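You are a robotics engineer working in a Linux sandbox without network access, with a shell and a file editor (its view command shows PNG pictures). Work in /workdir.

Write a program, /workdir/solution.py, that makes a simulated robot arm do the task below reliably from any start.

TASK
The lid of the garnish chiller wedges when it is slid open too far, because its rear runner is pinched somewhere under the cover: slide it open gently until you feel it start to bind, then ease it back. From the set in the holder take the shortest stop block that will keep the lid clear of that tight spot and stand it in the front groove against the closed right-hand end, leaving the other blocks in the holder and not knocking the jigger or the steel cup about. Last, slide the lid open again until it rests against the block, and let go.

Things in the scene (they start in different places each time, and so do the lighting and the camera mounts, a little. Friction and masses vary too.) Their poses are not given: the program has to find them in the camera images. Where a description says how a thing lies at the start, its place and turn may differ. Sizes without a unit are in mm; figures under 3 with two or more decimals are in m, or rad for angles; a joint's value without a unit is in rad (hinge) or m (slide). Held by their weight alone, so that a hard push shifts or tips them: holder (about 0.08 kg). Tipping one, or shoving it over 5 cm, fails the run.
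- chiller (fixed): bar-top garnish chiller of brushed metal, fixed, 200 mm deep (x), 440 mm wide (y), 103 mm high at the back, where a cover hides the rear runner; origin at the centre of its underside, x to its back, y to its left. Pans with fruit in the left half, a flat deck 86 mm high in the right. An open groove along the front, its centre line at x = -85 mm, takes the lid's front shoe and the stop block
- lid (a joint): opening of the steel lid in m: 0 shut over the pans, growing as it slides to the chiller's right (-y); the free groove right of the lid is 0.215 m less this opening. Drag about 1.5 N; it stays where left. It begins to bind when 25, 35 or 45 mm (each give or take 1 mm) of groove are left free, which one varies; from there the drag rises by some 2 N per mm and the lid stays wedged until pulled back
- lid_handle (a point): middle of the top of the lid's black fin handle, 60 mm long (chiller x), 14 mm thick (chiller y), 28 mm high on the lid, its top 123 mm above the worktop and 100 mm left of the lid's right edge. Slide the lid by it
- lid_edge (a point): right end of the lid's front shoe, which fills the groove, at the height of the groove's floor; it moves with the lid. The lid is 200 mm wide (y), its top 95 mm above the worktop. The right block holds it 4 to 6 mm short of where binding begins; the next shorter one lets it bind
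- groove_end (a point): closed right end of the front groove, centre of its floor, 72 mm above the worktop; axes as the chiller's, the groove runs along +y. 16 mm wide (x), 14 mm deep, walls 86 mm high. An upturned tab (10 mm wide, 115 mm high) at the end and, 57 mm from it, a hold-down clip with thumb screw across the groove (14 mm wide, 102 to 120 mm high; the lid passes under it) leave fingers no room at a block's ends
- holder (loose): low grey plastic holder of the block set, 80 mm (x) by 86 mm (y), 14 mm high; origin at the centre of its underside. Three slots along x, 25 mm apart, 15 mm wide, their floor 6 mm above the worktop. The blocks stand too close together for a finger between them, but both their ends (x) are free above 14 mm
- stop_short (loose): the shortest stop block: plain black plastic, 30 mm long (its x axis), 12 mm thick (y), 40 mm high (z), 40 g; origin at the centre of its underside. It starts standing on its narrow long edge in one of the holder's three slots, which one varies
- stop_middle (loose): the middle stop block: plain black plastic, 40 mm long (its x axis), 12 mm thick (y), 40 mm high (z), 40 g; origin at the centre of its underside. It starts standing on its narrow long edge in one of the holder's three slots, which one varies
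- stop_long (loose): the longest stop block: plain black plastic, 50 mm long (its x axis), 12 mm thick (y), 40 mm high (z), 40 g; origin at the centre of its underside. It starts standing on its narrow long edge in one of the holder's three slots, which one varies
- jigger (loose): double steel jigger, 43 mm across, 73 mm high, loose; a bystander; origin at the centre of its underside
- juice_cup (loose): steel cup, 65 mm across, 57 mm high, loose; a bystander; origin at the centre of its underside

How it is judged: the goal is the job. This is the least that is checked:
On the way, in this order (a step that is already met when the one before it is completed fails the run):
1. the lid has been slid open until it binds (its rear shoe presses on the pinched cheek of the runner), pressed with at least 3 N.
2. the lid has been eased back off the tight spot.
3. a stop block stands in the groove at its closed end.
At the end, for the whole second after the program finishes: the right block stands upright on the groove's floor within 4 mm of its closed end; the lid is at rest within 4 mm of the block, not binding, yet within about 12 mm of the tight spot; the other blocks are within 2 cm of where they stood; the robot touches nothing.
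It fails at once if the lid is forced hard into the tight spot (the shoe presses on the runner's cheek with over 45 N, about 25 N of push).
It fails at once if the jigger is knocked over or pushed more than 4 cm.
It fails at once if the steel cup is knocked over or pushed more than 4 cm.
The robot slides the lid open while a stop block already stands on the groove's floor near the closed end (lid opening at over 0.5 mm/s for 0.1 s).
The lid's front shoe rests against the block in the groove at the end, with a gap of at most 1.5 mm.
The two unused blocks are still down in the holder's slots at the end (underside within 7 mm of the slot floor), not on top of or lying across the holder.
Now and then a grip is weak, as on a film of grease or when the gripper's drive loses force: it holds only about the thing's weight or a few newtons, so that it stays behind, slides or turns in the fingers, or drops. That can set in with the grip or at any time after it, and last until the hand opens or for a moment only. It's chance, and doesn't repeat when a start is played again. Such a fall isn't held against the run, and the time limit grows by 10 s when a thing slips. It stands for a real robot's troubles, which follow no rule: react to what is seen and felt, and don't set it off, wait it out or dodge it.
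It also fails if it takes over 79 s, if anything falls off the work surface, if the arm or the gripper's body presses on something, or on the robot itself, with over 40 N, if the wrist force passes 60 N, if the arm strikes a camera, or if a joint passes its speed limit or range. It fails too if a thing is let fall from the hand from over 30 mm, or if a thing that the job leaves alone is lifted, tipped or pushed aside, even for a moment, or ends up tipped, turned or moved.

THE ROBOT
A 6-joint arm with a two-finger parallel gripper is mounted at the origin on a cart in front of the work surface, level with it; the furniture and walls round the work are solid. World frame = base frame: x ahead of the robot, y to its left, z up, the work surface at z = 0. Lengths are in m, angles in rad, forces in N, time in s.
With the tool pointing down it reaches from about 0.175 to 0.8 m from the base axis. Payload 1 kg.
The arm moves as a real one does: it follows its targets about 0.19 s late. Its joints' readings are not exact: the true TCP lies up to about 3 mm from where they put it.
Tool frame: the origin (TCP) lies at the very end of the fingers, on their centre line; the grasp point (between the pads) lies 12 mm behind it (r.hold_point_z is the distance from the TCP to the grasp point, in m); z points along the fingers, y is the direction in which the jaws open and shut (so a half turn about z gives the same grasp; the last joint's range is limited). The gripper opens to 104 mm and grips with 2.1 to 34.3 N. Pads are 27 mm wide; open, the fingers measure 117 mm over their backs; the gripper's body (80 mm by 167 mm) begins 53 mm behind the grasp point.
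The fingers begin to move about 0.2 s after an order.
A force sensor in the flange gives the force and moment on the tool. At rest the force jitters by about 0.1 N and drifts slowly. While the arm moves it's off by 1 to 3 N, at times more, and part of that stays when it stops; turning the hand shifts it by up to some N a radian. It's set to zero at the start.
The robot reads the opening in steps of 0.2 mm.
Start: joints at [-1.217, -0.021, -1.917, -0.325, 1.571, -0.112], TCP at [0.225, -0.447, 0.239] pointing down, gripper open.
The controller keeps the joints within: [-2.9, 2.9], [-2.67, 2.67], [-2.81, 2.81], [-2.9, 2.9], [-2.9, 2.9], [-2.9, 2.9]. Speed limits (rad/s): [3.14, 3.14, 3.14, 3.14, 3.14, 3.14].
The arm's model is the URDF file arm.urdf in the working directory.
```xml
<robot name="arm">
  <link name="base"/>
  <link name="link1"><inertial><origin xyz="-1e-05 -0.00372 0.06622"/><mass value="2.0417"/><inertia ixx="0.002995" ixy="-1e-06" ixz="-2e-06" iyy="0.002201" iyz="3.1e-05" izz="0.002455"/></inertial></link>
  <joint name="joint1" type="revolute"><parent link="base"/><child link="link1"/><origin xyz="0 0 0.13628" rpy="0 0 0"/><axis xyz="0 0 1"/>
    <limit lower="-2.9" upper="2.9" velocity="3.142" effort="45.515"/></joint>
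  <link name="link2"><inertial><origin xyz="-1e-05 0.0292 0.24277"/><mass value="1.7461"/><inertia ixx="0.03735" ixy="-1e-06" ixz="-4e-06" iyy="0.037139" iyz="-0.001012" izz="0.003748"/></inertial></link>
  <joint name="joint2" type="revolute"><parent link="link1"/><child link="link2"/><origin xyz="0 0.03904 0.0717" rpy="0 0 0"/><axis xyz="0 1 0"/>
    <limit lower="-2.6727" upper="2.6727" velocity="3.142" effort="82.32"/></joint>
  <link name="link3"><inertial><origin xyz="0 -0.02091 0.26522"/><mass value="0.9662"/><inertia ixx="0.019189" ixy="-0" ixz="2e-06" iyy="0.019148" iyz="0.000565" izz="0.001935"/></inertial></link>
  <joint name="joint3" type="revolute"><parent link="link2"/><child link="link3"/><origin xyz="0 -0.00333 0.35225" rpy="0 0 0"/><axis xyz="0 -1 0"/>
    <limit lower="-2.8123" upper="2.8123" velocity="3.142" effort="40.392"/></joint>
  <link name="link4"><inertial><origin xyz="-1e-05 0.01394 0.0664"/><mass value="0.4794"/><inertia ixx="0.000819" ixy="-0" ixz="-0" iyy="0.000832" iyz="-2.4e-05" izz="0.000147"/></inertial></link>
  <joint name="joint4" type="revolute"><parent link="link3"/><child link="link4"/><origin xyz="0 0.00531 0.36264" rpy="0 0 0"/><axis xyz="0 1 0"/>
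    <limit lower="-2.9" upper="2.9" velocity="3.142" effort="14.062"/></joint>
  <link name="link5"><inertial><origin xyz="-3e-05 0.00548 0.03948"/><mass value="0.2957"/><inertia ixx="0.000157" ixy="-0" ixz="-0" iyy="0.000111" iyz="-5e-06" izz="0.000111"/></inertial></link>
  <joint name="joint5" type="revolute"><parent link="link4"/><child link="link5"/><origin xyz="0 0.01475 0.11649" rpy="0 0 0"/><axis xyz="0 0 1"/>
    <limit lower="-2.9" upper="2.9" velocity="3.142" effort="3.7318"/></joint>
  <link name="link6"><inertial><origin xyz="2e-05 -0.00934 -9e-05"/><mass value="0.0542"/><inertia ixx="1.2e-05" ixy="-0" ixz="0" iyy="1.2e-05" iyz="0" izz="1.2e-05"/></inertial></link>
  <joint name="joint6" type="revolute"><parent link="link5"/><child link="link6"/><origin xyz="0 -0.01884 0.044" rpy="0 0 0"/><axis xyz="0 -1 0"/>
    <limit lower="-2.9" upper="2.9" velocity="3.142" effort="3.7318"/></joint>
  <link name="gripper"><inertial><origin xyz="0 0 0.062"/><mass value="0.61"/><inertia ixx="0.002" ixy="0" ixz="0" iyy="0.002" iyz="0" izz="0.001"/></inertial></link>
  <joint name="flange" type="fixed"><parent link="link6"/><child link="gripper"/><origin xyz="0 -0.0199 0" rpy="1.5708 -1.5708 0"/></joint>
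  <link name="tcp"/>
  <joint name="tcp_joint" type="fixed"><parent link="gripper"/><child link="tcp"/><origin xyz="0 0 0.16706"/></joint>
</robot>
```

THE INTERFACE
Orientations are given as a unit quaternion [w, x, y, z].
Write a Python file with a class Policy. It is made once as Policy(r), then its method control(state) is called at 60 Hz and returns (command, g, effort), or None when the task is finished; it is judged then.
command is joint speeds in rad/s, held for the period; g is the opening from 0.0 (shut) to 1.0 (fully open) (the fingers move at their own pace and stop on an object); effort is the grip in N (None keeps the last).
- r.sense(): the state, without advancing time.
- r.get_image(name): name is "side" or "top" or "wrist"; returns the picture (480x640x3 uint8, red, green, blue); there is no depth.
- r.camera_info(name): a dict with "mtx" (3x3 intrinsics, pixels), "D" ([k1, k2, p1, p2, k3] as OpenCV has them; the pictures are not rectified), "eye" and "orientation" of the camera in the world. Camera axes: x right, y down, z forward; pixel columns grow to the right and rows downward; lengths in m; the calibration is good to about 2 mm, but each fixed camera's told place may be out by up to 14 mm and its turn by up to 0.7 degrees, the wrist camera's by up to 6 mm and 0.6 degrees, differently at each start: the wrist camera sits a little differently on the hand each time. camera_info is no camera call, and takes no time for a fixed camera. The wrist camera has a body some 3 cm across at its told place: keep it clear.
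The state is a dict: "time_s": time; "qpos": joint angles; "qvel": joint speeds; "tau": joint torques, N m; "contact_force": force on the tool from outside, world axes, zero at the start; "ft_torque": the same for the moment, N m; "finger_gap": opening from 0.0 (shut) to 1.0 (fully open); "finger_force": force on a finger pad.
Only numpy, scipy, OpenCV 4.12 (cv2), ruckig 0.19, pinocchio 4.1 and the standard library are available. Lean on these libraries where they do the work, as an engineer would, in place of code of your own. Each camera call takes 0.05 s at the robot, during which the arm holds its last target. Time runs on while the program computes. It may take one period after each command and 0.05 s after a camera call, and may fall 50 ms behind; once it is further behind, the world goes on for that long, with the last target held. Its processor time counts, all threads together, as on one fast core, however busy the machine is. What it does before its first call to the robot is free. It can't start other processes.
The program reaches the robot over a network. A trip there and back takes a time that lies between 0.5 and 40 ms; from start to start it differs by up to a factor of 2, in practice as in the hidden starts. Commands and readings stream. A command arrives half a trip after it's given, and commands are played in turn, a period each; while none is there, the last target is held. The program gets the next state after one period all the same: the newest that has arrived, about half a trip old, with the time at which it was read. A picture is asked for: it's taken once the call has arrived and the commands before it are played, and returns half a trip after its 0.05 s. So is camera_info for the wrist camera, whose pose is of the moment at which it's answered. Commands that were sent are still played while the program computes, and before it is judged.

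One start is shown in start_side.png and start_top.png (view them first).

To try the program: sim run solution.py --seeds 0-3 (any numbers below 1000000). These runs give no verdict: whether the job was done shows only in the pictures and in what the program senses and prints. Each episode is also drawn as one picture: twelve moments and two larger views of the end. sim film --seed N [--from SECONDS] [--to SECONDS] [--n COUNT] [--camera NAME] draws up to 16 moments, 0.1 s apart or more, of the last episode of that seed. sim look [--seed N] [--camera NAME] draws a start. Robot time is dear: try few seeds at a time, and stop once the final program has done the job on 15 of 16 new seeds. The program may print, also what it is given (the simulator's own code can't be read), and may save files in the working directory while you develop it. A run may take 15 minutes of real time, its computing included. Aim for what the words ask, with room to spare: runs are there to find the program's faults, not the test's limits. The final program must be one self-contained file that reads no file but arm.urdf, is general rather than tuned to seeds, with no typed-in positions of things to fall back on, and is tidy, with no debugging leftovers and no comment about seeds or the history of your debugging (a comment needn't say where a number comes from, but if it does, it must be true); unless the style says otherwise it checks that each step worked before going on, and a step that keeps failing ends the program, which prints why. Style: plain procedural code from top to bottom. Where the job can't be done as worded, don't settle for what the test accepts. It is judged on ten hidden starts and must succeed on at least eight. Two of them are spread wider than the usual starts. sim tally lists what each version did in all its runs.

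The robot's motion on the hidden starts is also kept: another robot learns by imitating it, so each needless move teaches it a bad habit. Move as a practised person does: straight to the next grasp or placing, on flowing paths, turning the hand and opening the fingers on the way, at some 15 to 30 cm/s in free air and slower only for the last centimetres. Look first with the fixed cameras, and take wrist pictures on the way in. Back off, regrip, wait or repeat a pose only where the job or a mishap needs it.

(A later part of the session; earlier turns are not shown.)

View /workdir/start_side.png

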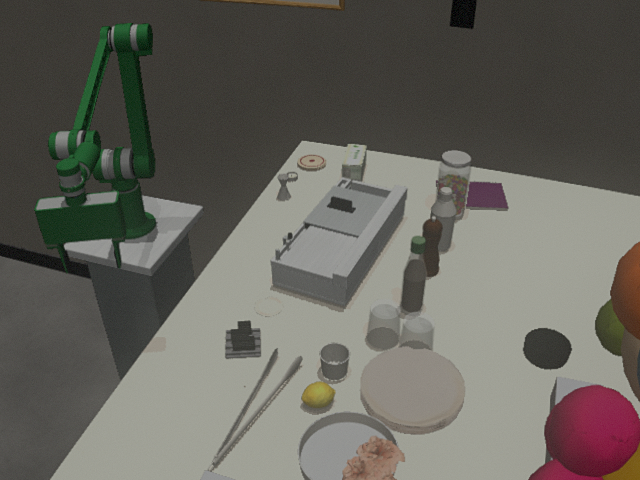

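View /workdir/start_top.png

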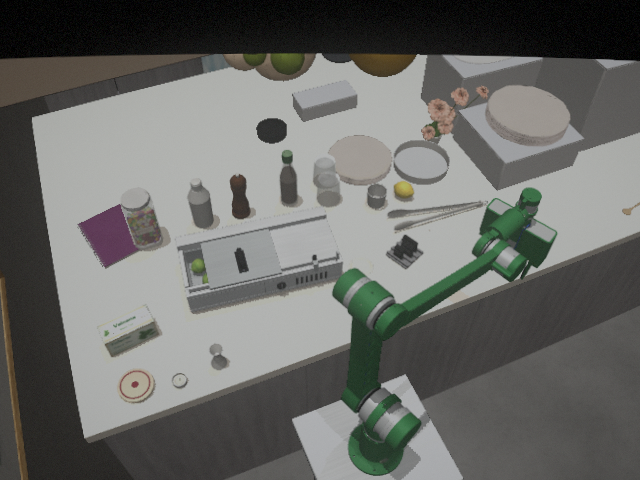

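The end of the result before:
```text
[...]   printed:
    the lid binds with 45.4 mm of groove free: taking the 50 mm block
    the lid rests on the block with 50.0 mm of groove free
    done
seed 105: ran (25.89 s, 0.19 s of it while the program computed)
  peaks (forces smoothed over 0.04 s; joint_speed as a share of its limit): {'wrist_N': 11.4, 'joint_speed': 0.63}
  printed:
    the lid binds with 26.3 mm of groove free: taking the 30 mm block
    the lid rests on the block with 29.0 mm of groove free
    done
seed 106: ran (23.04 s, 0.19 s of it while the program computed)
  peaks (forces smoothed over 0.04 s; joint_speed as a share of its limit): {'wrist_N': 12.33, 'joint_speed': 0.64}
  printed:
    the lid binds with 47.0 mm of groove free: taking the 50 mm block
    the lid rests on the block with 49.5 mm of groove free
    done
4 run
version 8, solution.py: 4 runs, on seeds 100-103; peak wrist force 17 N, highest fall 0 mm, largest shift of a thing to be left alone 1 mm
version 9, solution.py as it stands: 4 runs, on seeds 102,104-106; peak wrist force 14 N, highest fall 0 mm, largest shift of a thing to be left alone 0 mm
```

```bash
cd /workdir && sim run solution.py --seeds 107-110 2>&1 | grep -v "drawn"; sim tally | tail -1; ls -t pics | head -8
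```

```text
seed 107: ran (24.06 s, 0.31 s of it while the program computed)
  peaks (forces smoothed over 0.04 s; joint_speed as a share of its limit): {'wrist_N': 14.15, 'joint_speed': 0.63}
  printed:
    the lid binds with 45.3 mm of groove free: taking the 50 mm block
    the lid rests on the block with 49.6 mm of groove free
    done
seed 108: ran (27.67 s, 0.3 s of it while the program computed)
  peaks (forces smoothed over 0.04 s; joint_speed as a share of its limit): {'wrist_N': 11.73, 'joint_speed': 0.63}
  printed:
    the lid binds with 24.5 mm of groove free: taking the 30 mm block
    the lid rests on the block with 29.3 mm of groove free
    done
seed 109: ran (24.22 s, 0.33 s of it while the program computed)
  peaks (forces smoothed over 0.04 s; joint_speed as a share of its limit): {'wrist_N': 16.11, 'joint_speed': 0.64}
  printed:
    the lid binds with 35.9 mm of groove free: taking the 40 mm block
    the lid rests on the block with 39.1 mm of groove free
    done
seed 110: ran (24.82 s, 0.33 s of it while the program computed)
  peaks (forces smoothed over 0.04 s; joint_speed as a share of its limit): {'wrist_N': 11.27, 'joint_speed': 0.63}
  printed:
    the lid binds with 37.0 mm of groove free: taking the 40 mm block
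    the lid rests on the block with 40.1 mm of groove free
    done
4 run
version 9, solution.py as it stands: 8 runs, on seeds 102,104-110; peak wrist force 16 N, highest fall 0 mm, largest shift of a thing to be left alone 0 mm
film_40_110.png
film_40_109.png
film_40_108.png
film_40_107.png
film_36_106.png
film_36_105.png
film_36_104.png
film_36_102.png
```

```bash
cd /workdir && cat > dev/ends.py <<'E'
import sys,glob,os,cv2,numpy as np
T=[]
for s in sys.argv[1:]:
    f=max(glob.glob(f'pics/film_*_{s}.png'),key=os.path.getmtime);im=cv2.imread(f)
    w=cv2.resize(im[675+250:675+400,400:600],None,fx=2.2,fy=2.2,interpolation=cv2.INTER_CUBIC);w=np.clip(255*(w/255)**.6,0,255).astype(np.uint8)
    sd=cv2.resize(im[450+50:450+185,900+70:900+250],(440,330),interpolation=cv2.INTER_CUBIC)
    t=np.vstack([sd,w]);cv2.putText(t,s,(5,25),0,.9,(0,0,255),2);T.append(t)
while len(T)%4:T.append(T[0]*0)
cv2.imwrite('dev/z.png',np.vstack([np.hstack(T[i:i+4]) for i in range(0,len(T),4)]))
E
python3 dev/ends.py 102 104 105 106 107 108 109 110; sim film --seed 108 --from 2 --to 27 --n 16 --camera wrist
```

View /workdir/dev/z.png

```text
picture: /workdir/pics/part_1_108.png
```

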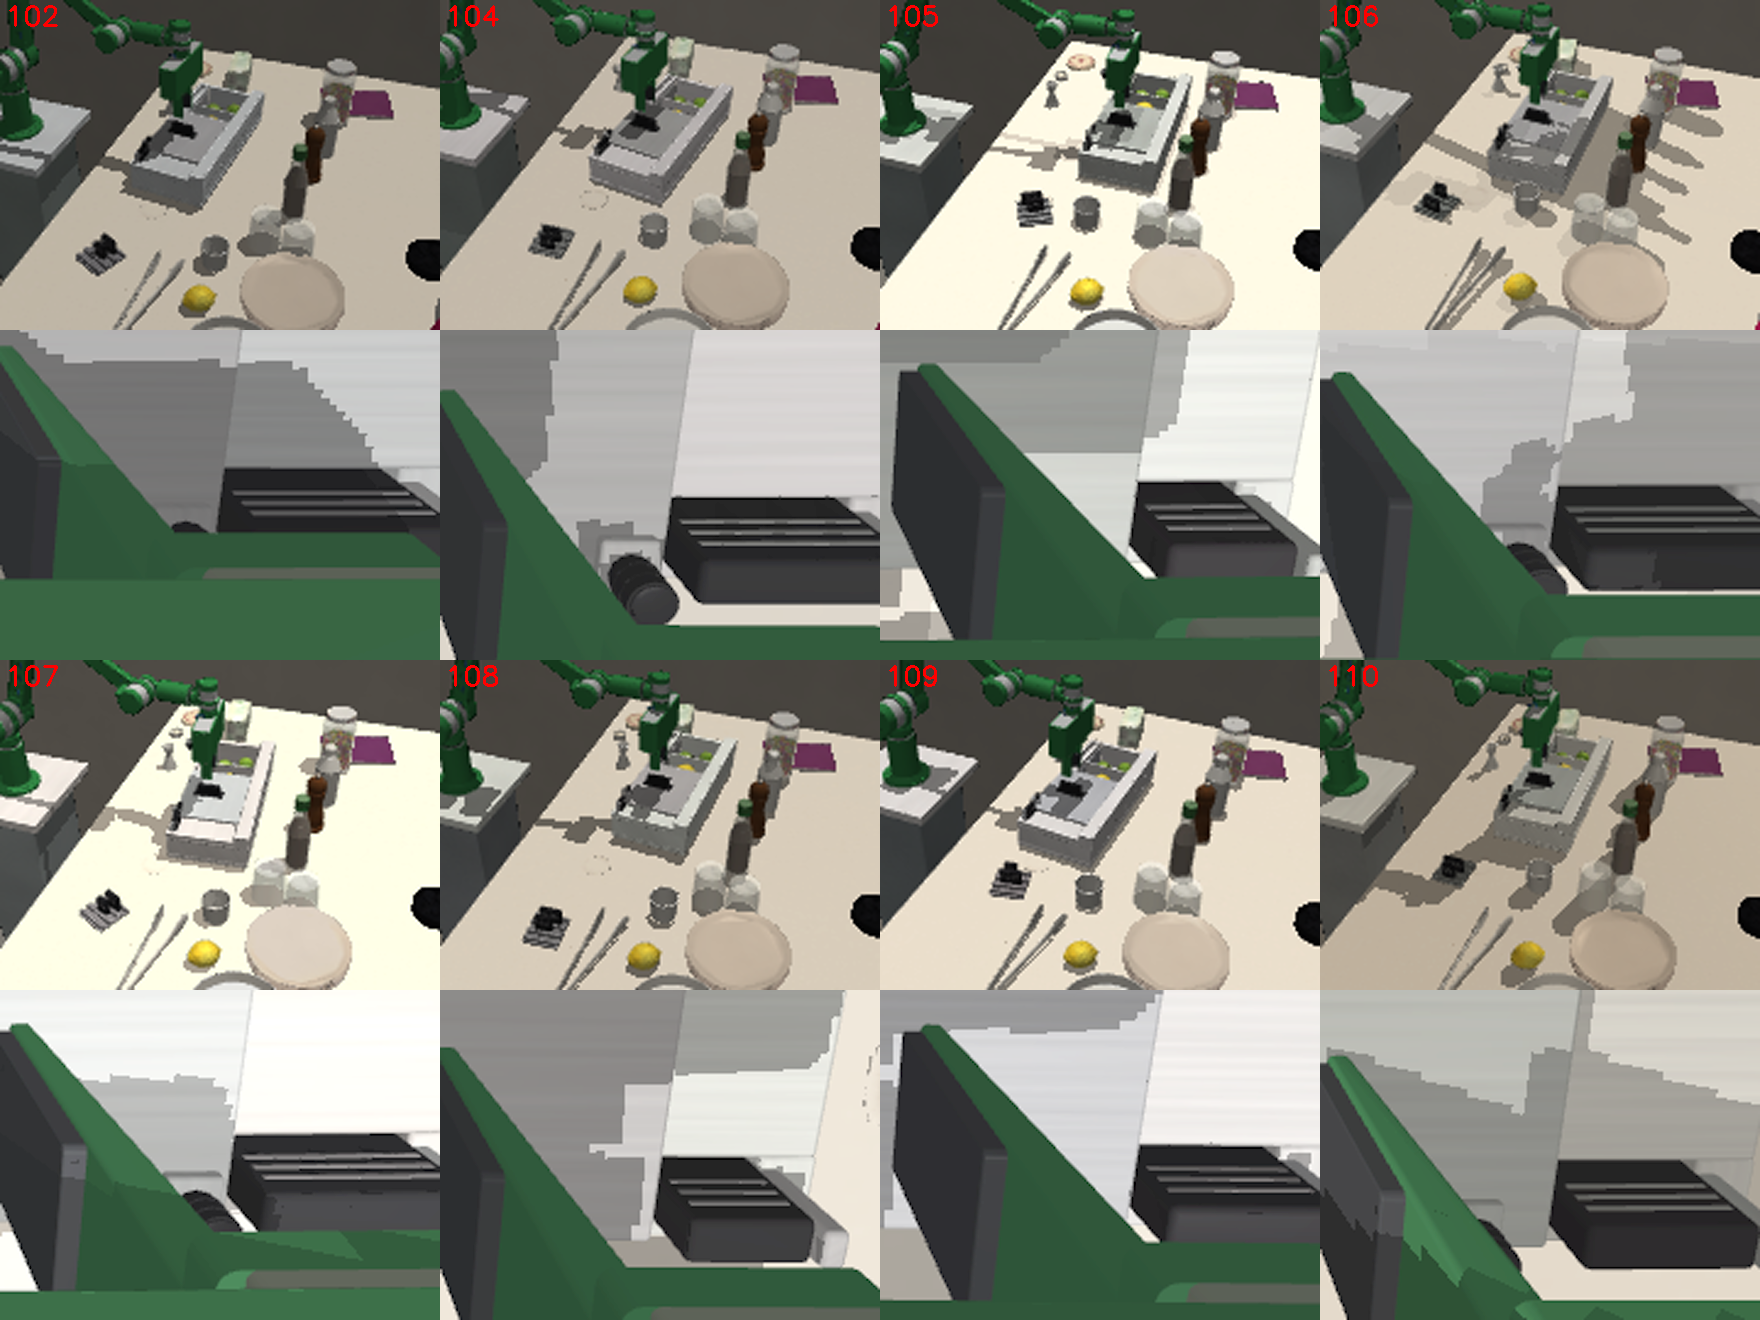

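View /workdir/pics/part_1_108.png

```bash
cd /workdir && sim run solution.py --seeds 111-114 2>&1 | grep -v "drawn"; sim tally | tail -1
```

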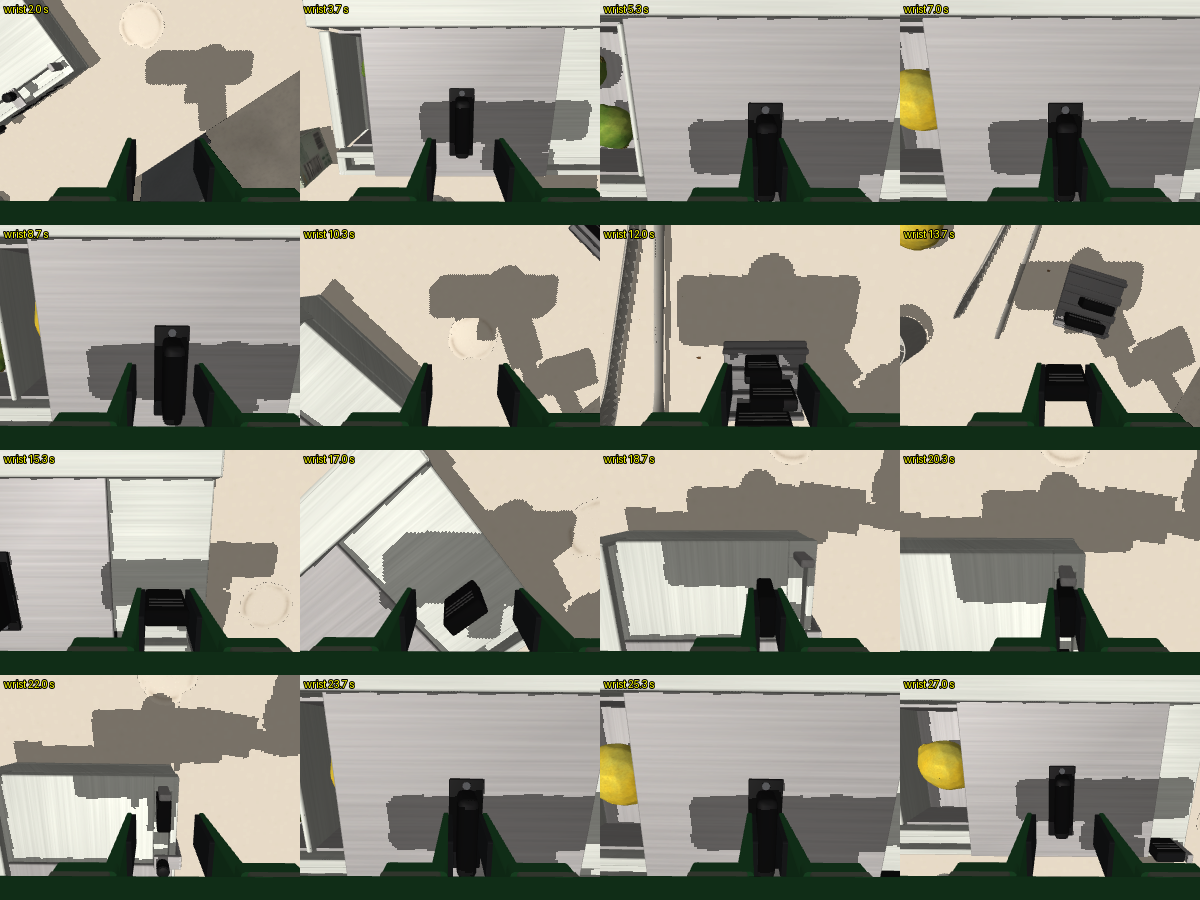

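```text
seed 111: ran (24.5 s, 0.28 s of it while the program computed)
  peaks (forces smoothed over 0.04 s; joint_speed as a share of its limit): {'wrist_N': 15.88, 'joint_speed': 0.63}
  printed:
    the lid binds with 26.7 mm of groove free: taking the 30 mm block
    the lid rests on the block with 29.5 mm of groove free
    done
seed 112: ran (26.91 s, 0.33 s of it while the program computed)
  peaks (forces smoothed over 0.04 s; joint_speed as a share of its limit): {'wrist_N': 15.8, 'joint_speed': 0.63}
  printed:
    the lid binds with 27.8 mm of groove free: taking the 30 mm block
    the lid rests on the block with 29.6 mm of groove free
    done
seed 113: ran (26.06 s, 0.22 s of it while the program computed)
  peaks (forces smoothed over 0.04 s; joint_speed as a share of its limit): {'wrist_N': 16.42, 'joint_speed': 0.63}
  printed:
    the lid binds with 24.5 mm of groove free: taking the 30 mm block
    the lid rests on the block with 29.3 mm of groove free
    done
seed 114: ran (26.01 s, 0.19 s of it while the program computed)
  peaks (forces smoothed over 0.04 s; joint_speed as a share of its limit): {'wrist_N': 14.84, 'joint_speed': 0.64}
  printed:
    the lid binds with 34.4 mm of groove free: taking the 40 mm block
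    the lid rests on the block with 39.5 mm of groove free
    done
4 run
version 9, solution.py as it stands: 12 runs, on seeds 102,104-114; peak wrist force 16 N, highest fall 0 mm, largest shift of a thing to be left alone 0 mm
```

```bash
cd /workdir && sim run solution.py --seeds 115-119 2>&1 | grep -v "drawn"; sim tally; python3 dev/ends.py 111 112 113 114 115 116 117 118 119
```

View /workdir/dev/z.png

```text
seed 115: ran (25.78 s, 0.28 s of it while the program computed)
  peaks (forces smoothed over 0.04 s; joint_speed as a share of its limit): {'wrist_N': 12.79, 'joint_speed': 0.64}
  printed:
    the lid binds with 26.2 mm of groove free: taking the 30 mm block
    the lid rests on the block with 29.6 mm of groove free
    done
seed 116: ran (25.96 s, 0.22 s of it while the program computed)
  peaks (forces smoothed over 0.04 s; joint_speed as a share of its limit): {'wrist_N': 14.53, 'joint_speed': 0.63}
  printed:
    the lid binds with 33.5 mm of groove free: taking the 40 mm block
    the lid rests on the block with 39.3 mm of groove free
    done
seed 117: ran (24.93 s, 0.22 s of it while the program computed)
  peaks (forces smoothed over 0.04 s; joint_speed as a share of its limit): {'wrist_N': 14.52, 'joint_speed': 0.63}
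  printed:
    the lid binds with 35.5 mm of groove free: taking the 40 mm block
    the lid rests on the block with 39.8 mm of groove free
    done
seed 118: ran (26.32 s, 0.17 s of it while the program computed)
  peaks (forces smoothed over 0.04 s; joint_speed as a share of its limit): {'wrist_N': 15.03, 'joint_speed': 0.63}
  printed:
    the lid binds with 24.9 mm of groove free: taking the 30 mm block
    the lid rests on the block with 29.2 mm of groove free
    done
seed 119: ran (25.29 s, 0.27 s of it while the program computed)
  peaks (forces smoothed over 0.04 s; joint_speed as a share of its limit): {'wrist_N': 15.79, 'joint_speed': 0.63}
  printed:
    the lid binds with 36.5 mm of groove free: taking the 40 mm block
    the lid rests on the block with 39.1 mm of groove free
    done
5 run
version 1, dev/probe0.py: 2 runs, on seeds 0-1; peak wrist force 0 N, highest fall 0 mm, largest shift of a thing to be left alone 0 mm
version 2, dev/probe1.py: 2 runs, on seeds 0-1; peak wrist force 2 N, highest fall 0 mm, largest shift of a thing to be left alone 0 mm
version 3, dev/rec.py: 2 runs, on seeds 0; peak wrist force 21 N, highest fall 0 mm, largest shift of a thing to be left alone 0 mm
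version 4, dev/rec.py: 7 runs, on seeds 1-7; peak wrist force 28 N, highest fall 0 mm, largest shift of a thing to be left alone 0 mm
version 5, dev/drop.py: 8 runs, on seeds 8-13; peak wrist force 27 N, highest fall 106 mm, largest shift of a thing to be left alone 1 mm
version 6, dev/rec.py: 5 runs, on seeds 31,38,55,58,102; peak wrist force 17 N, highest fall 0 mm, largest shift of a thing to be left alone 0 mm
version 7, dev/drop.py: 2 runs, on seeds 13-14; peak wrist force 16 N, highest fall 34 mm, largest shift of a thing to be left alone 1 mm
version 8, solution.py: 4 runs, on seeds 100-103; peak wrist force 17 N, highest fall 0 mm, largest shift of a thing to be left alone 1 mm
version 9, solution.py as it stands: 17 runs, on seeds 102,104-119; peak wrist force 16 N, highest fall 0 mm, largest shift of a thing to be left alone 1 mm
```

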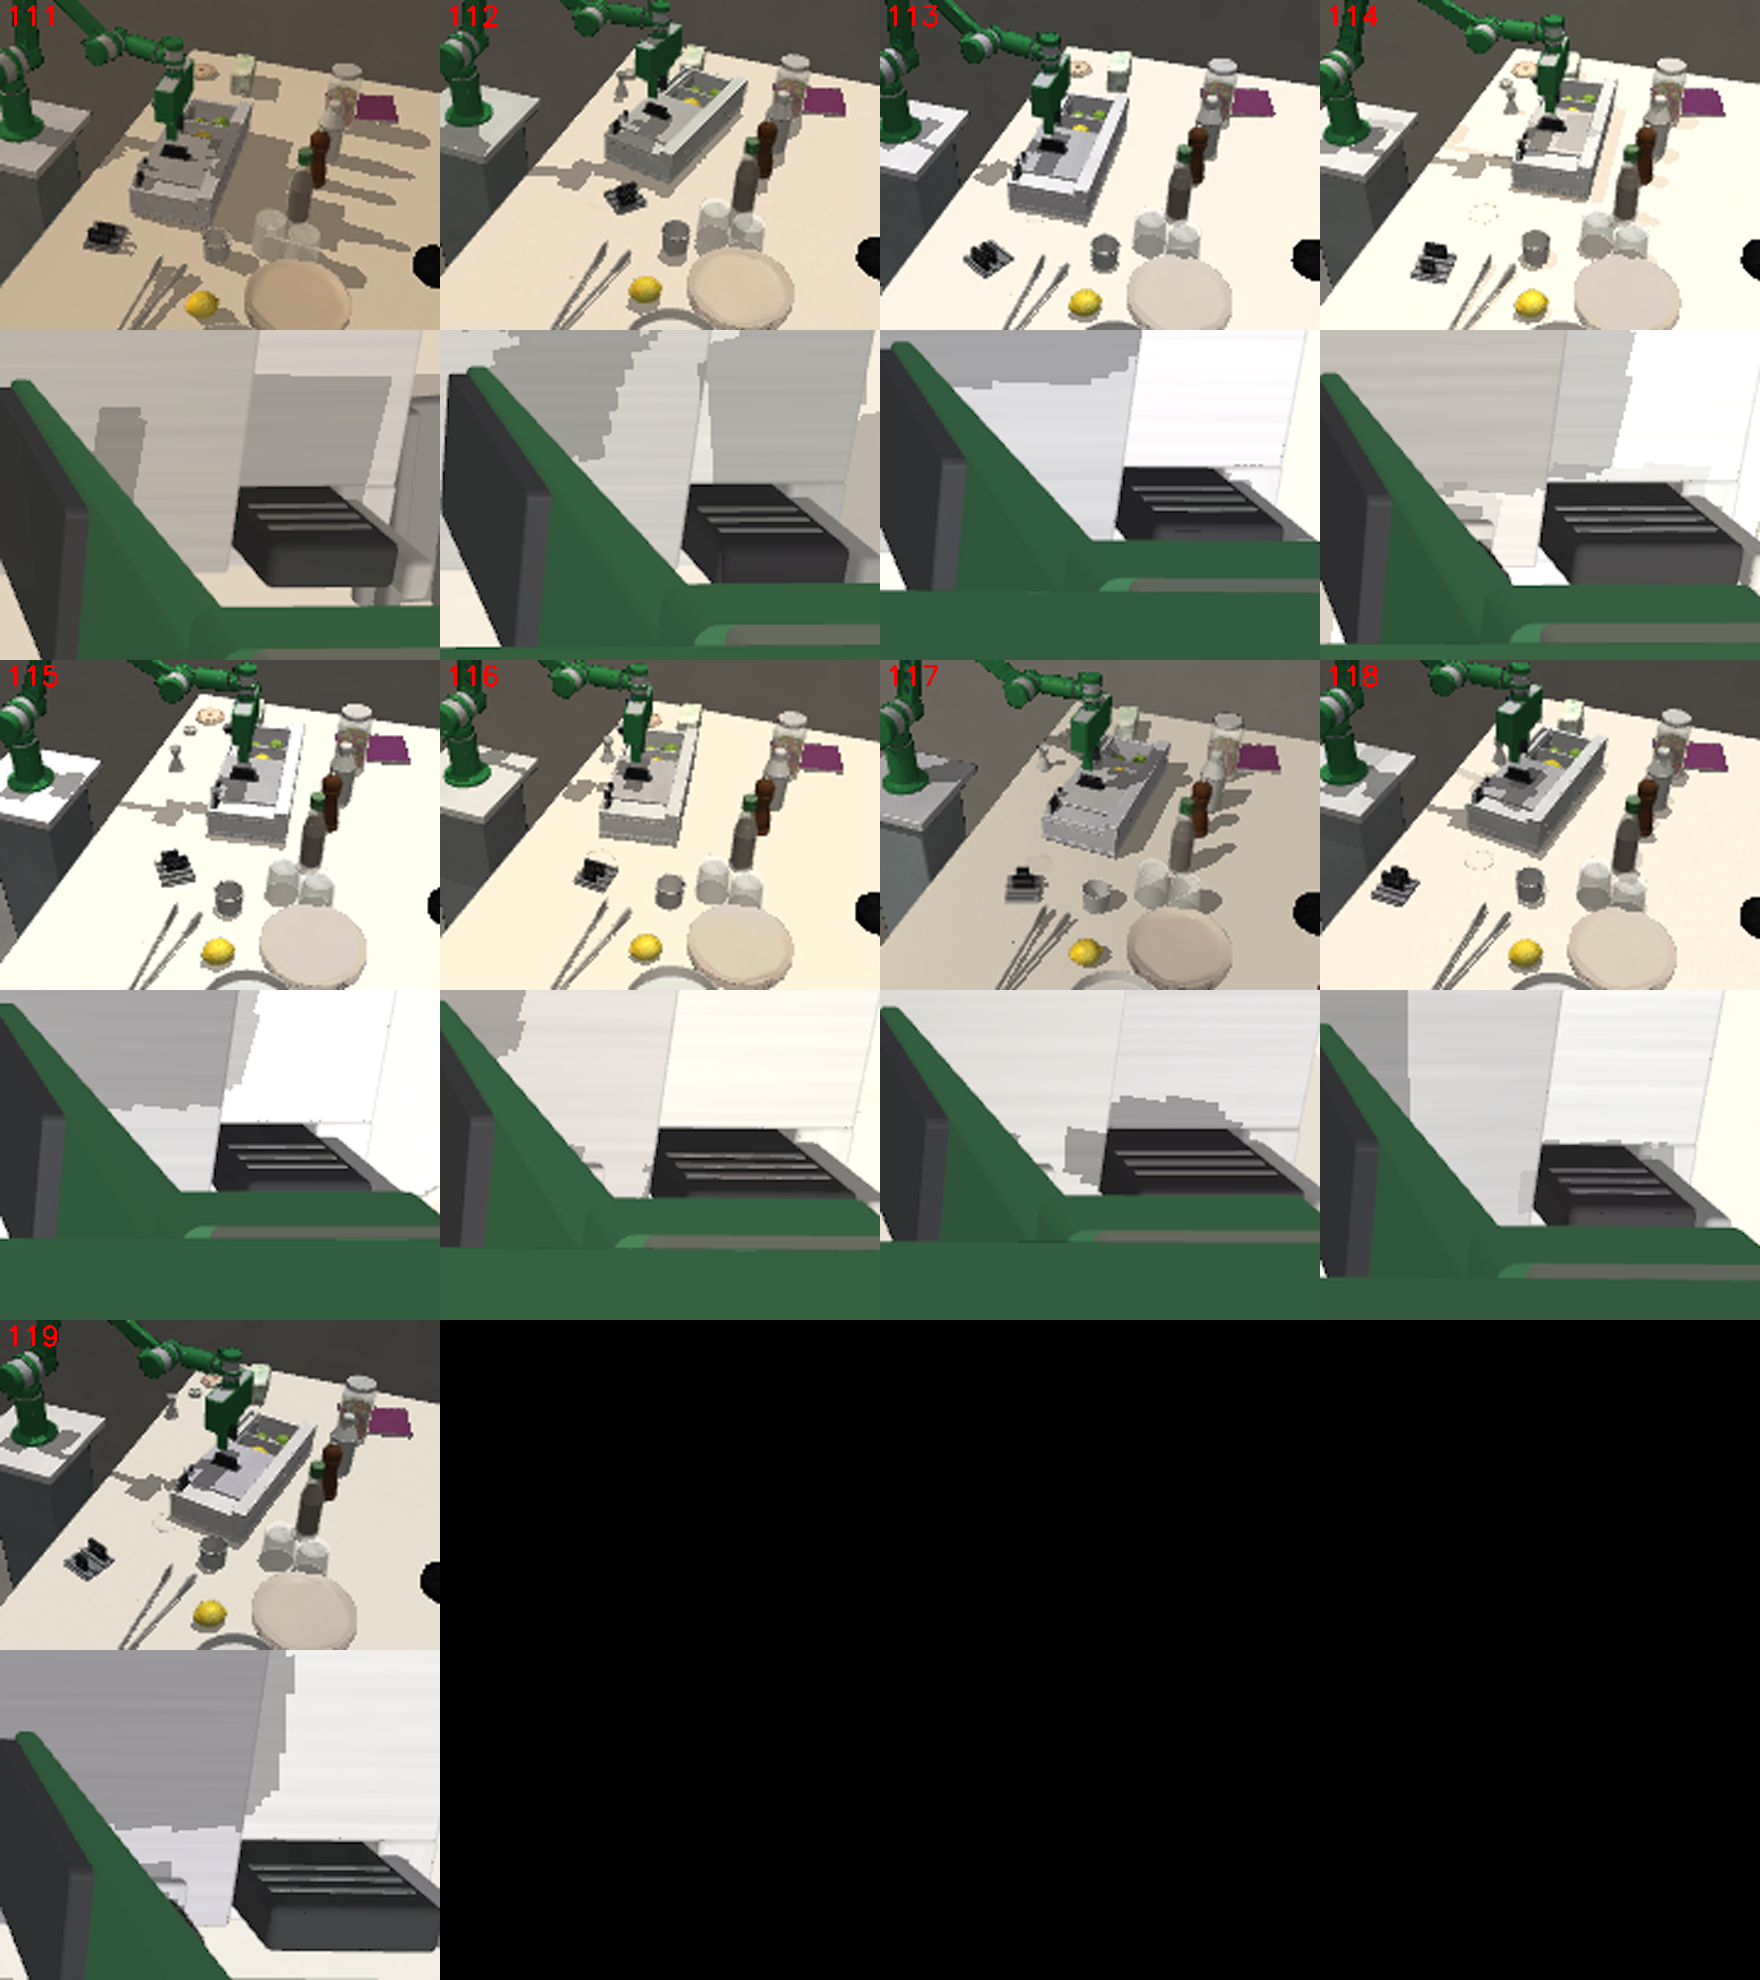

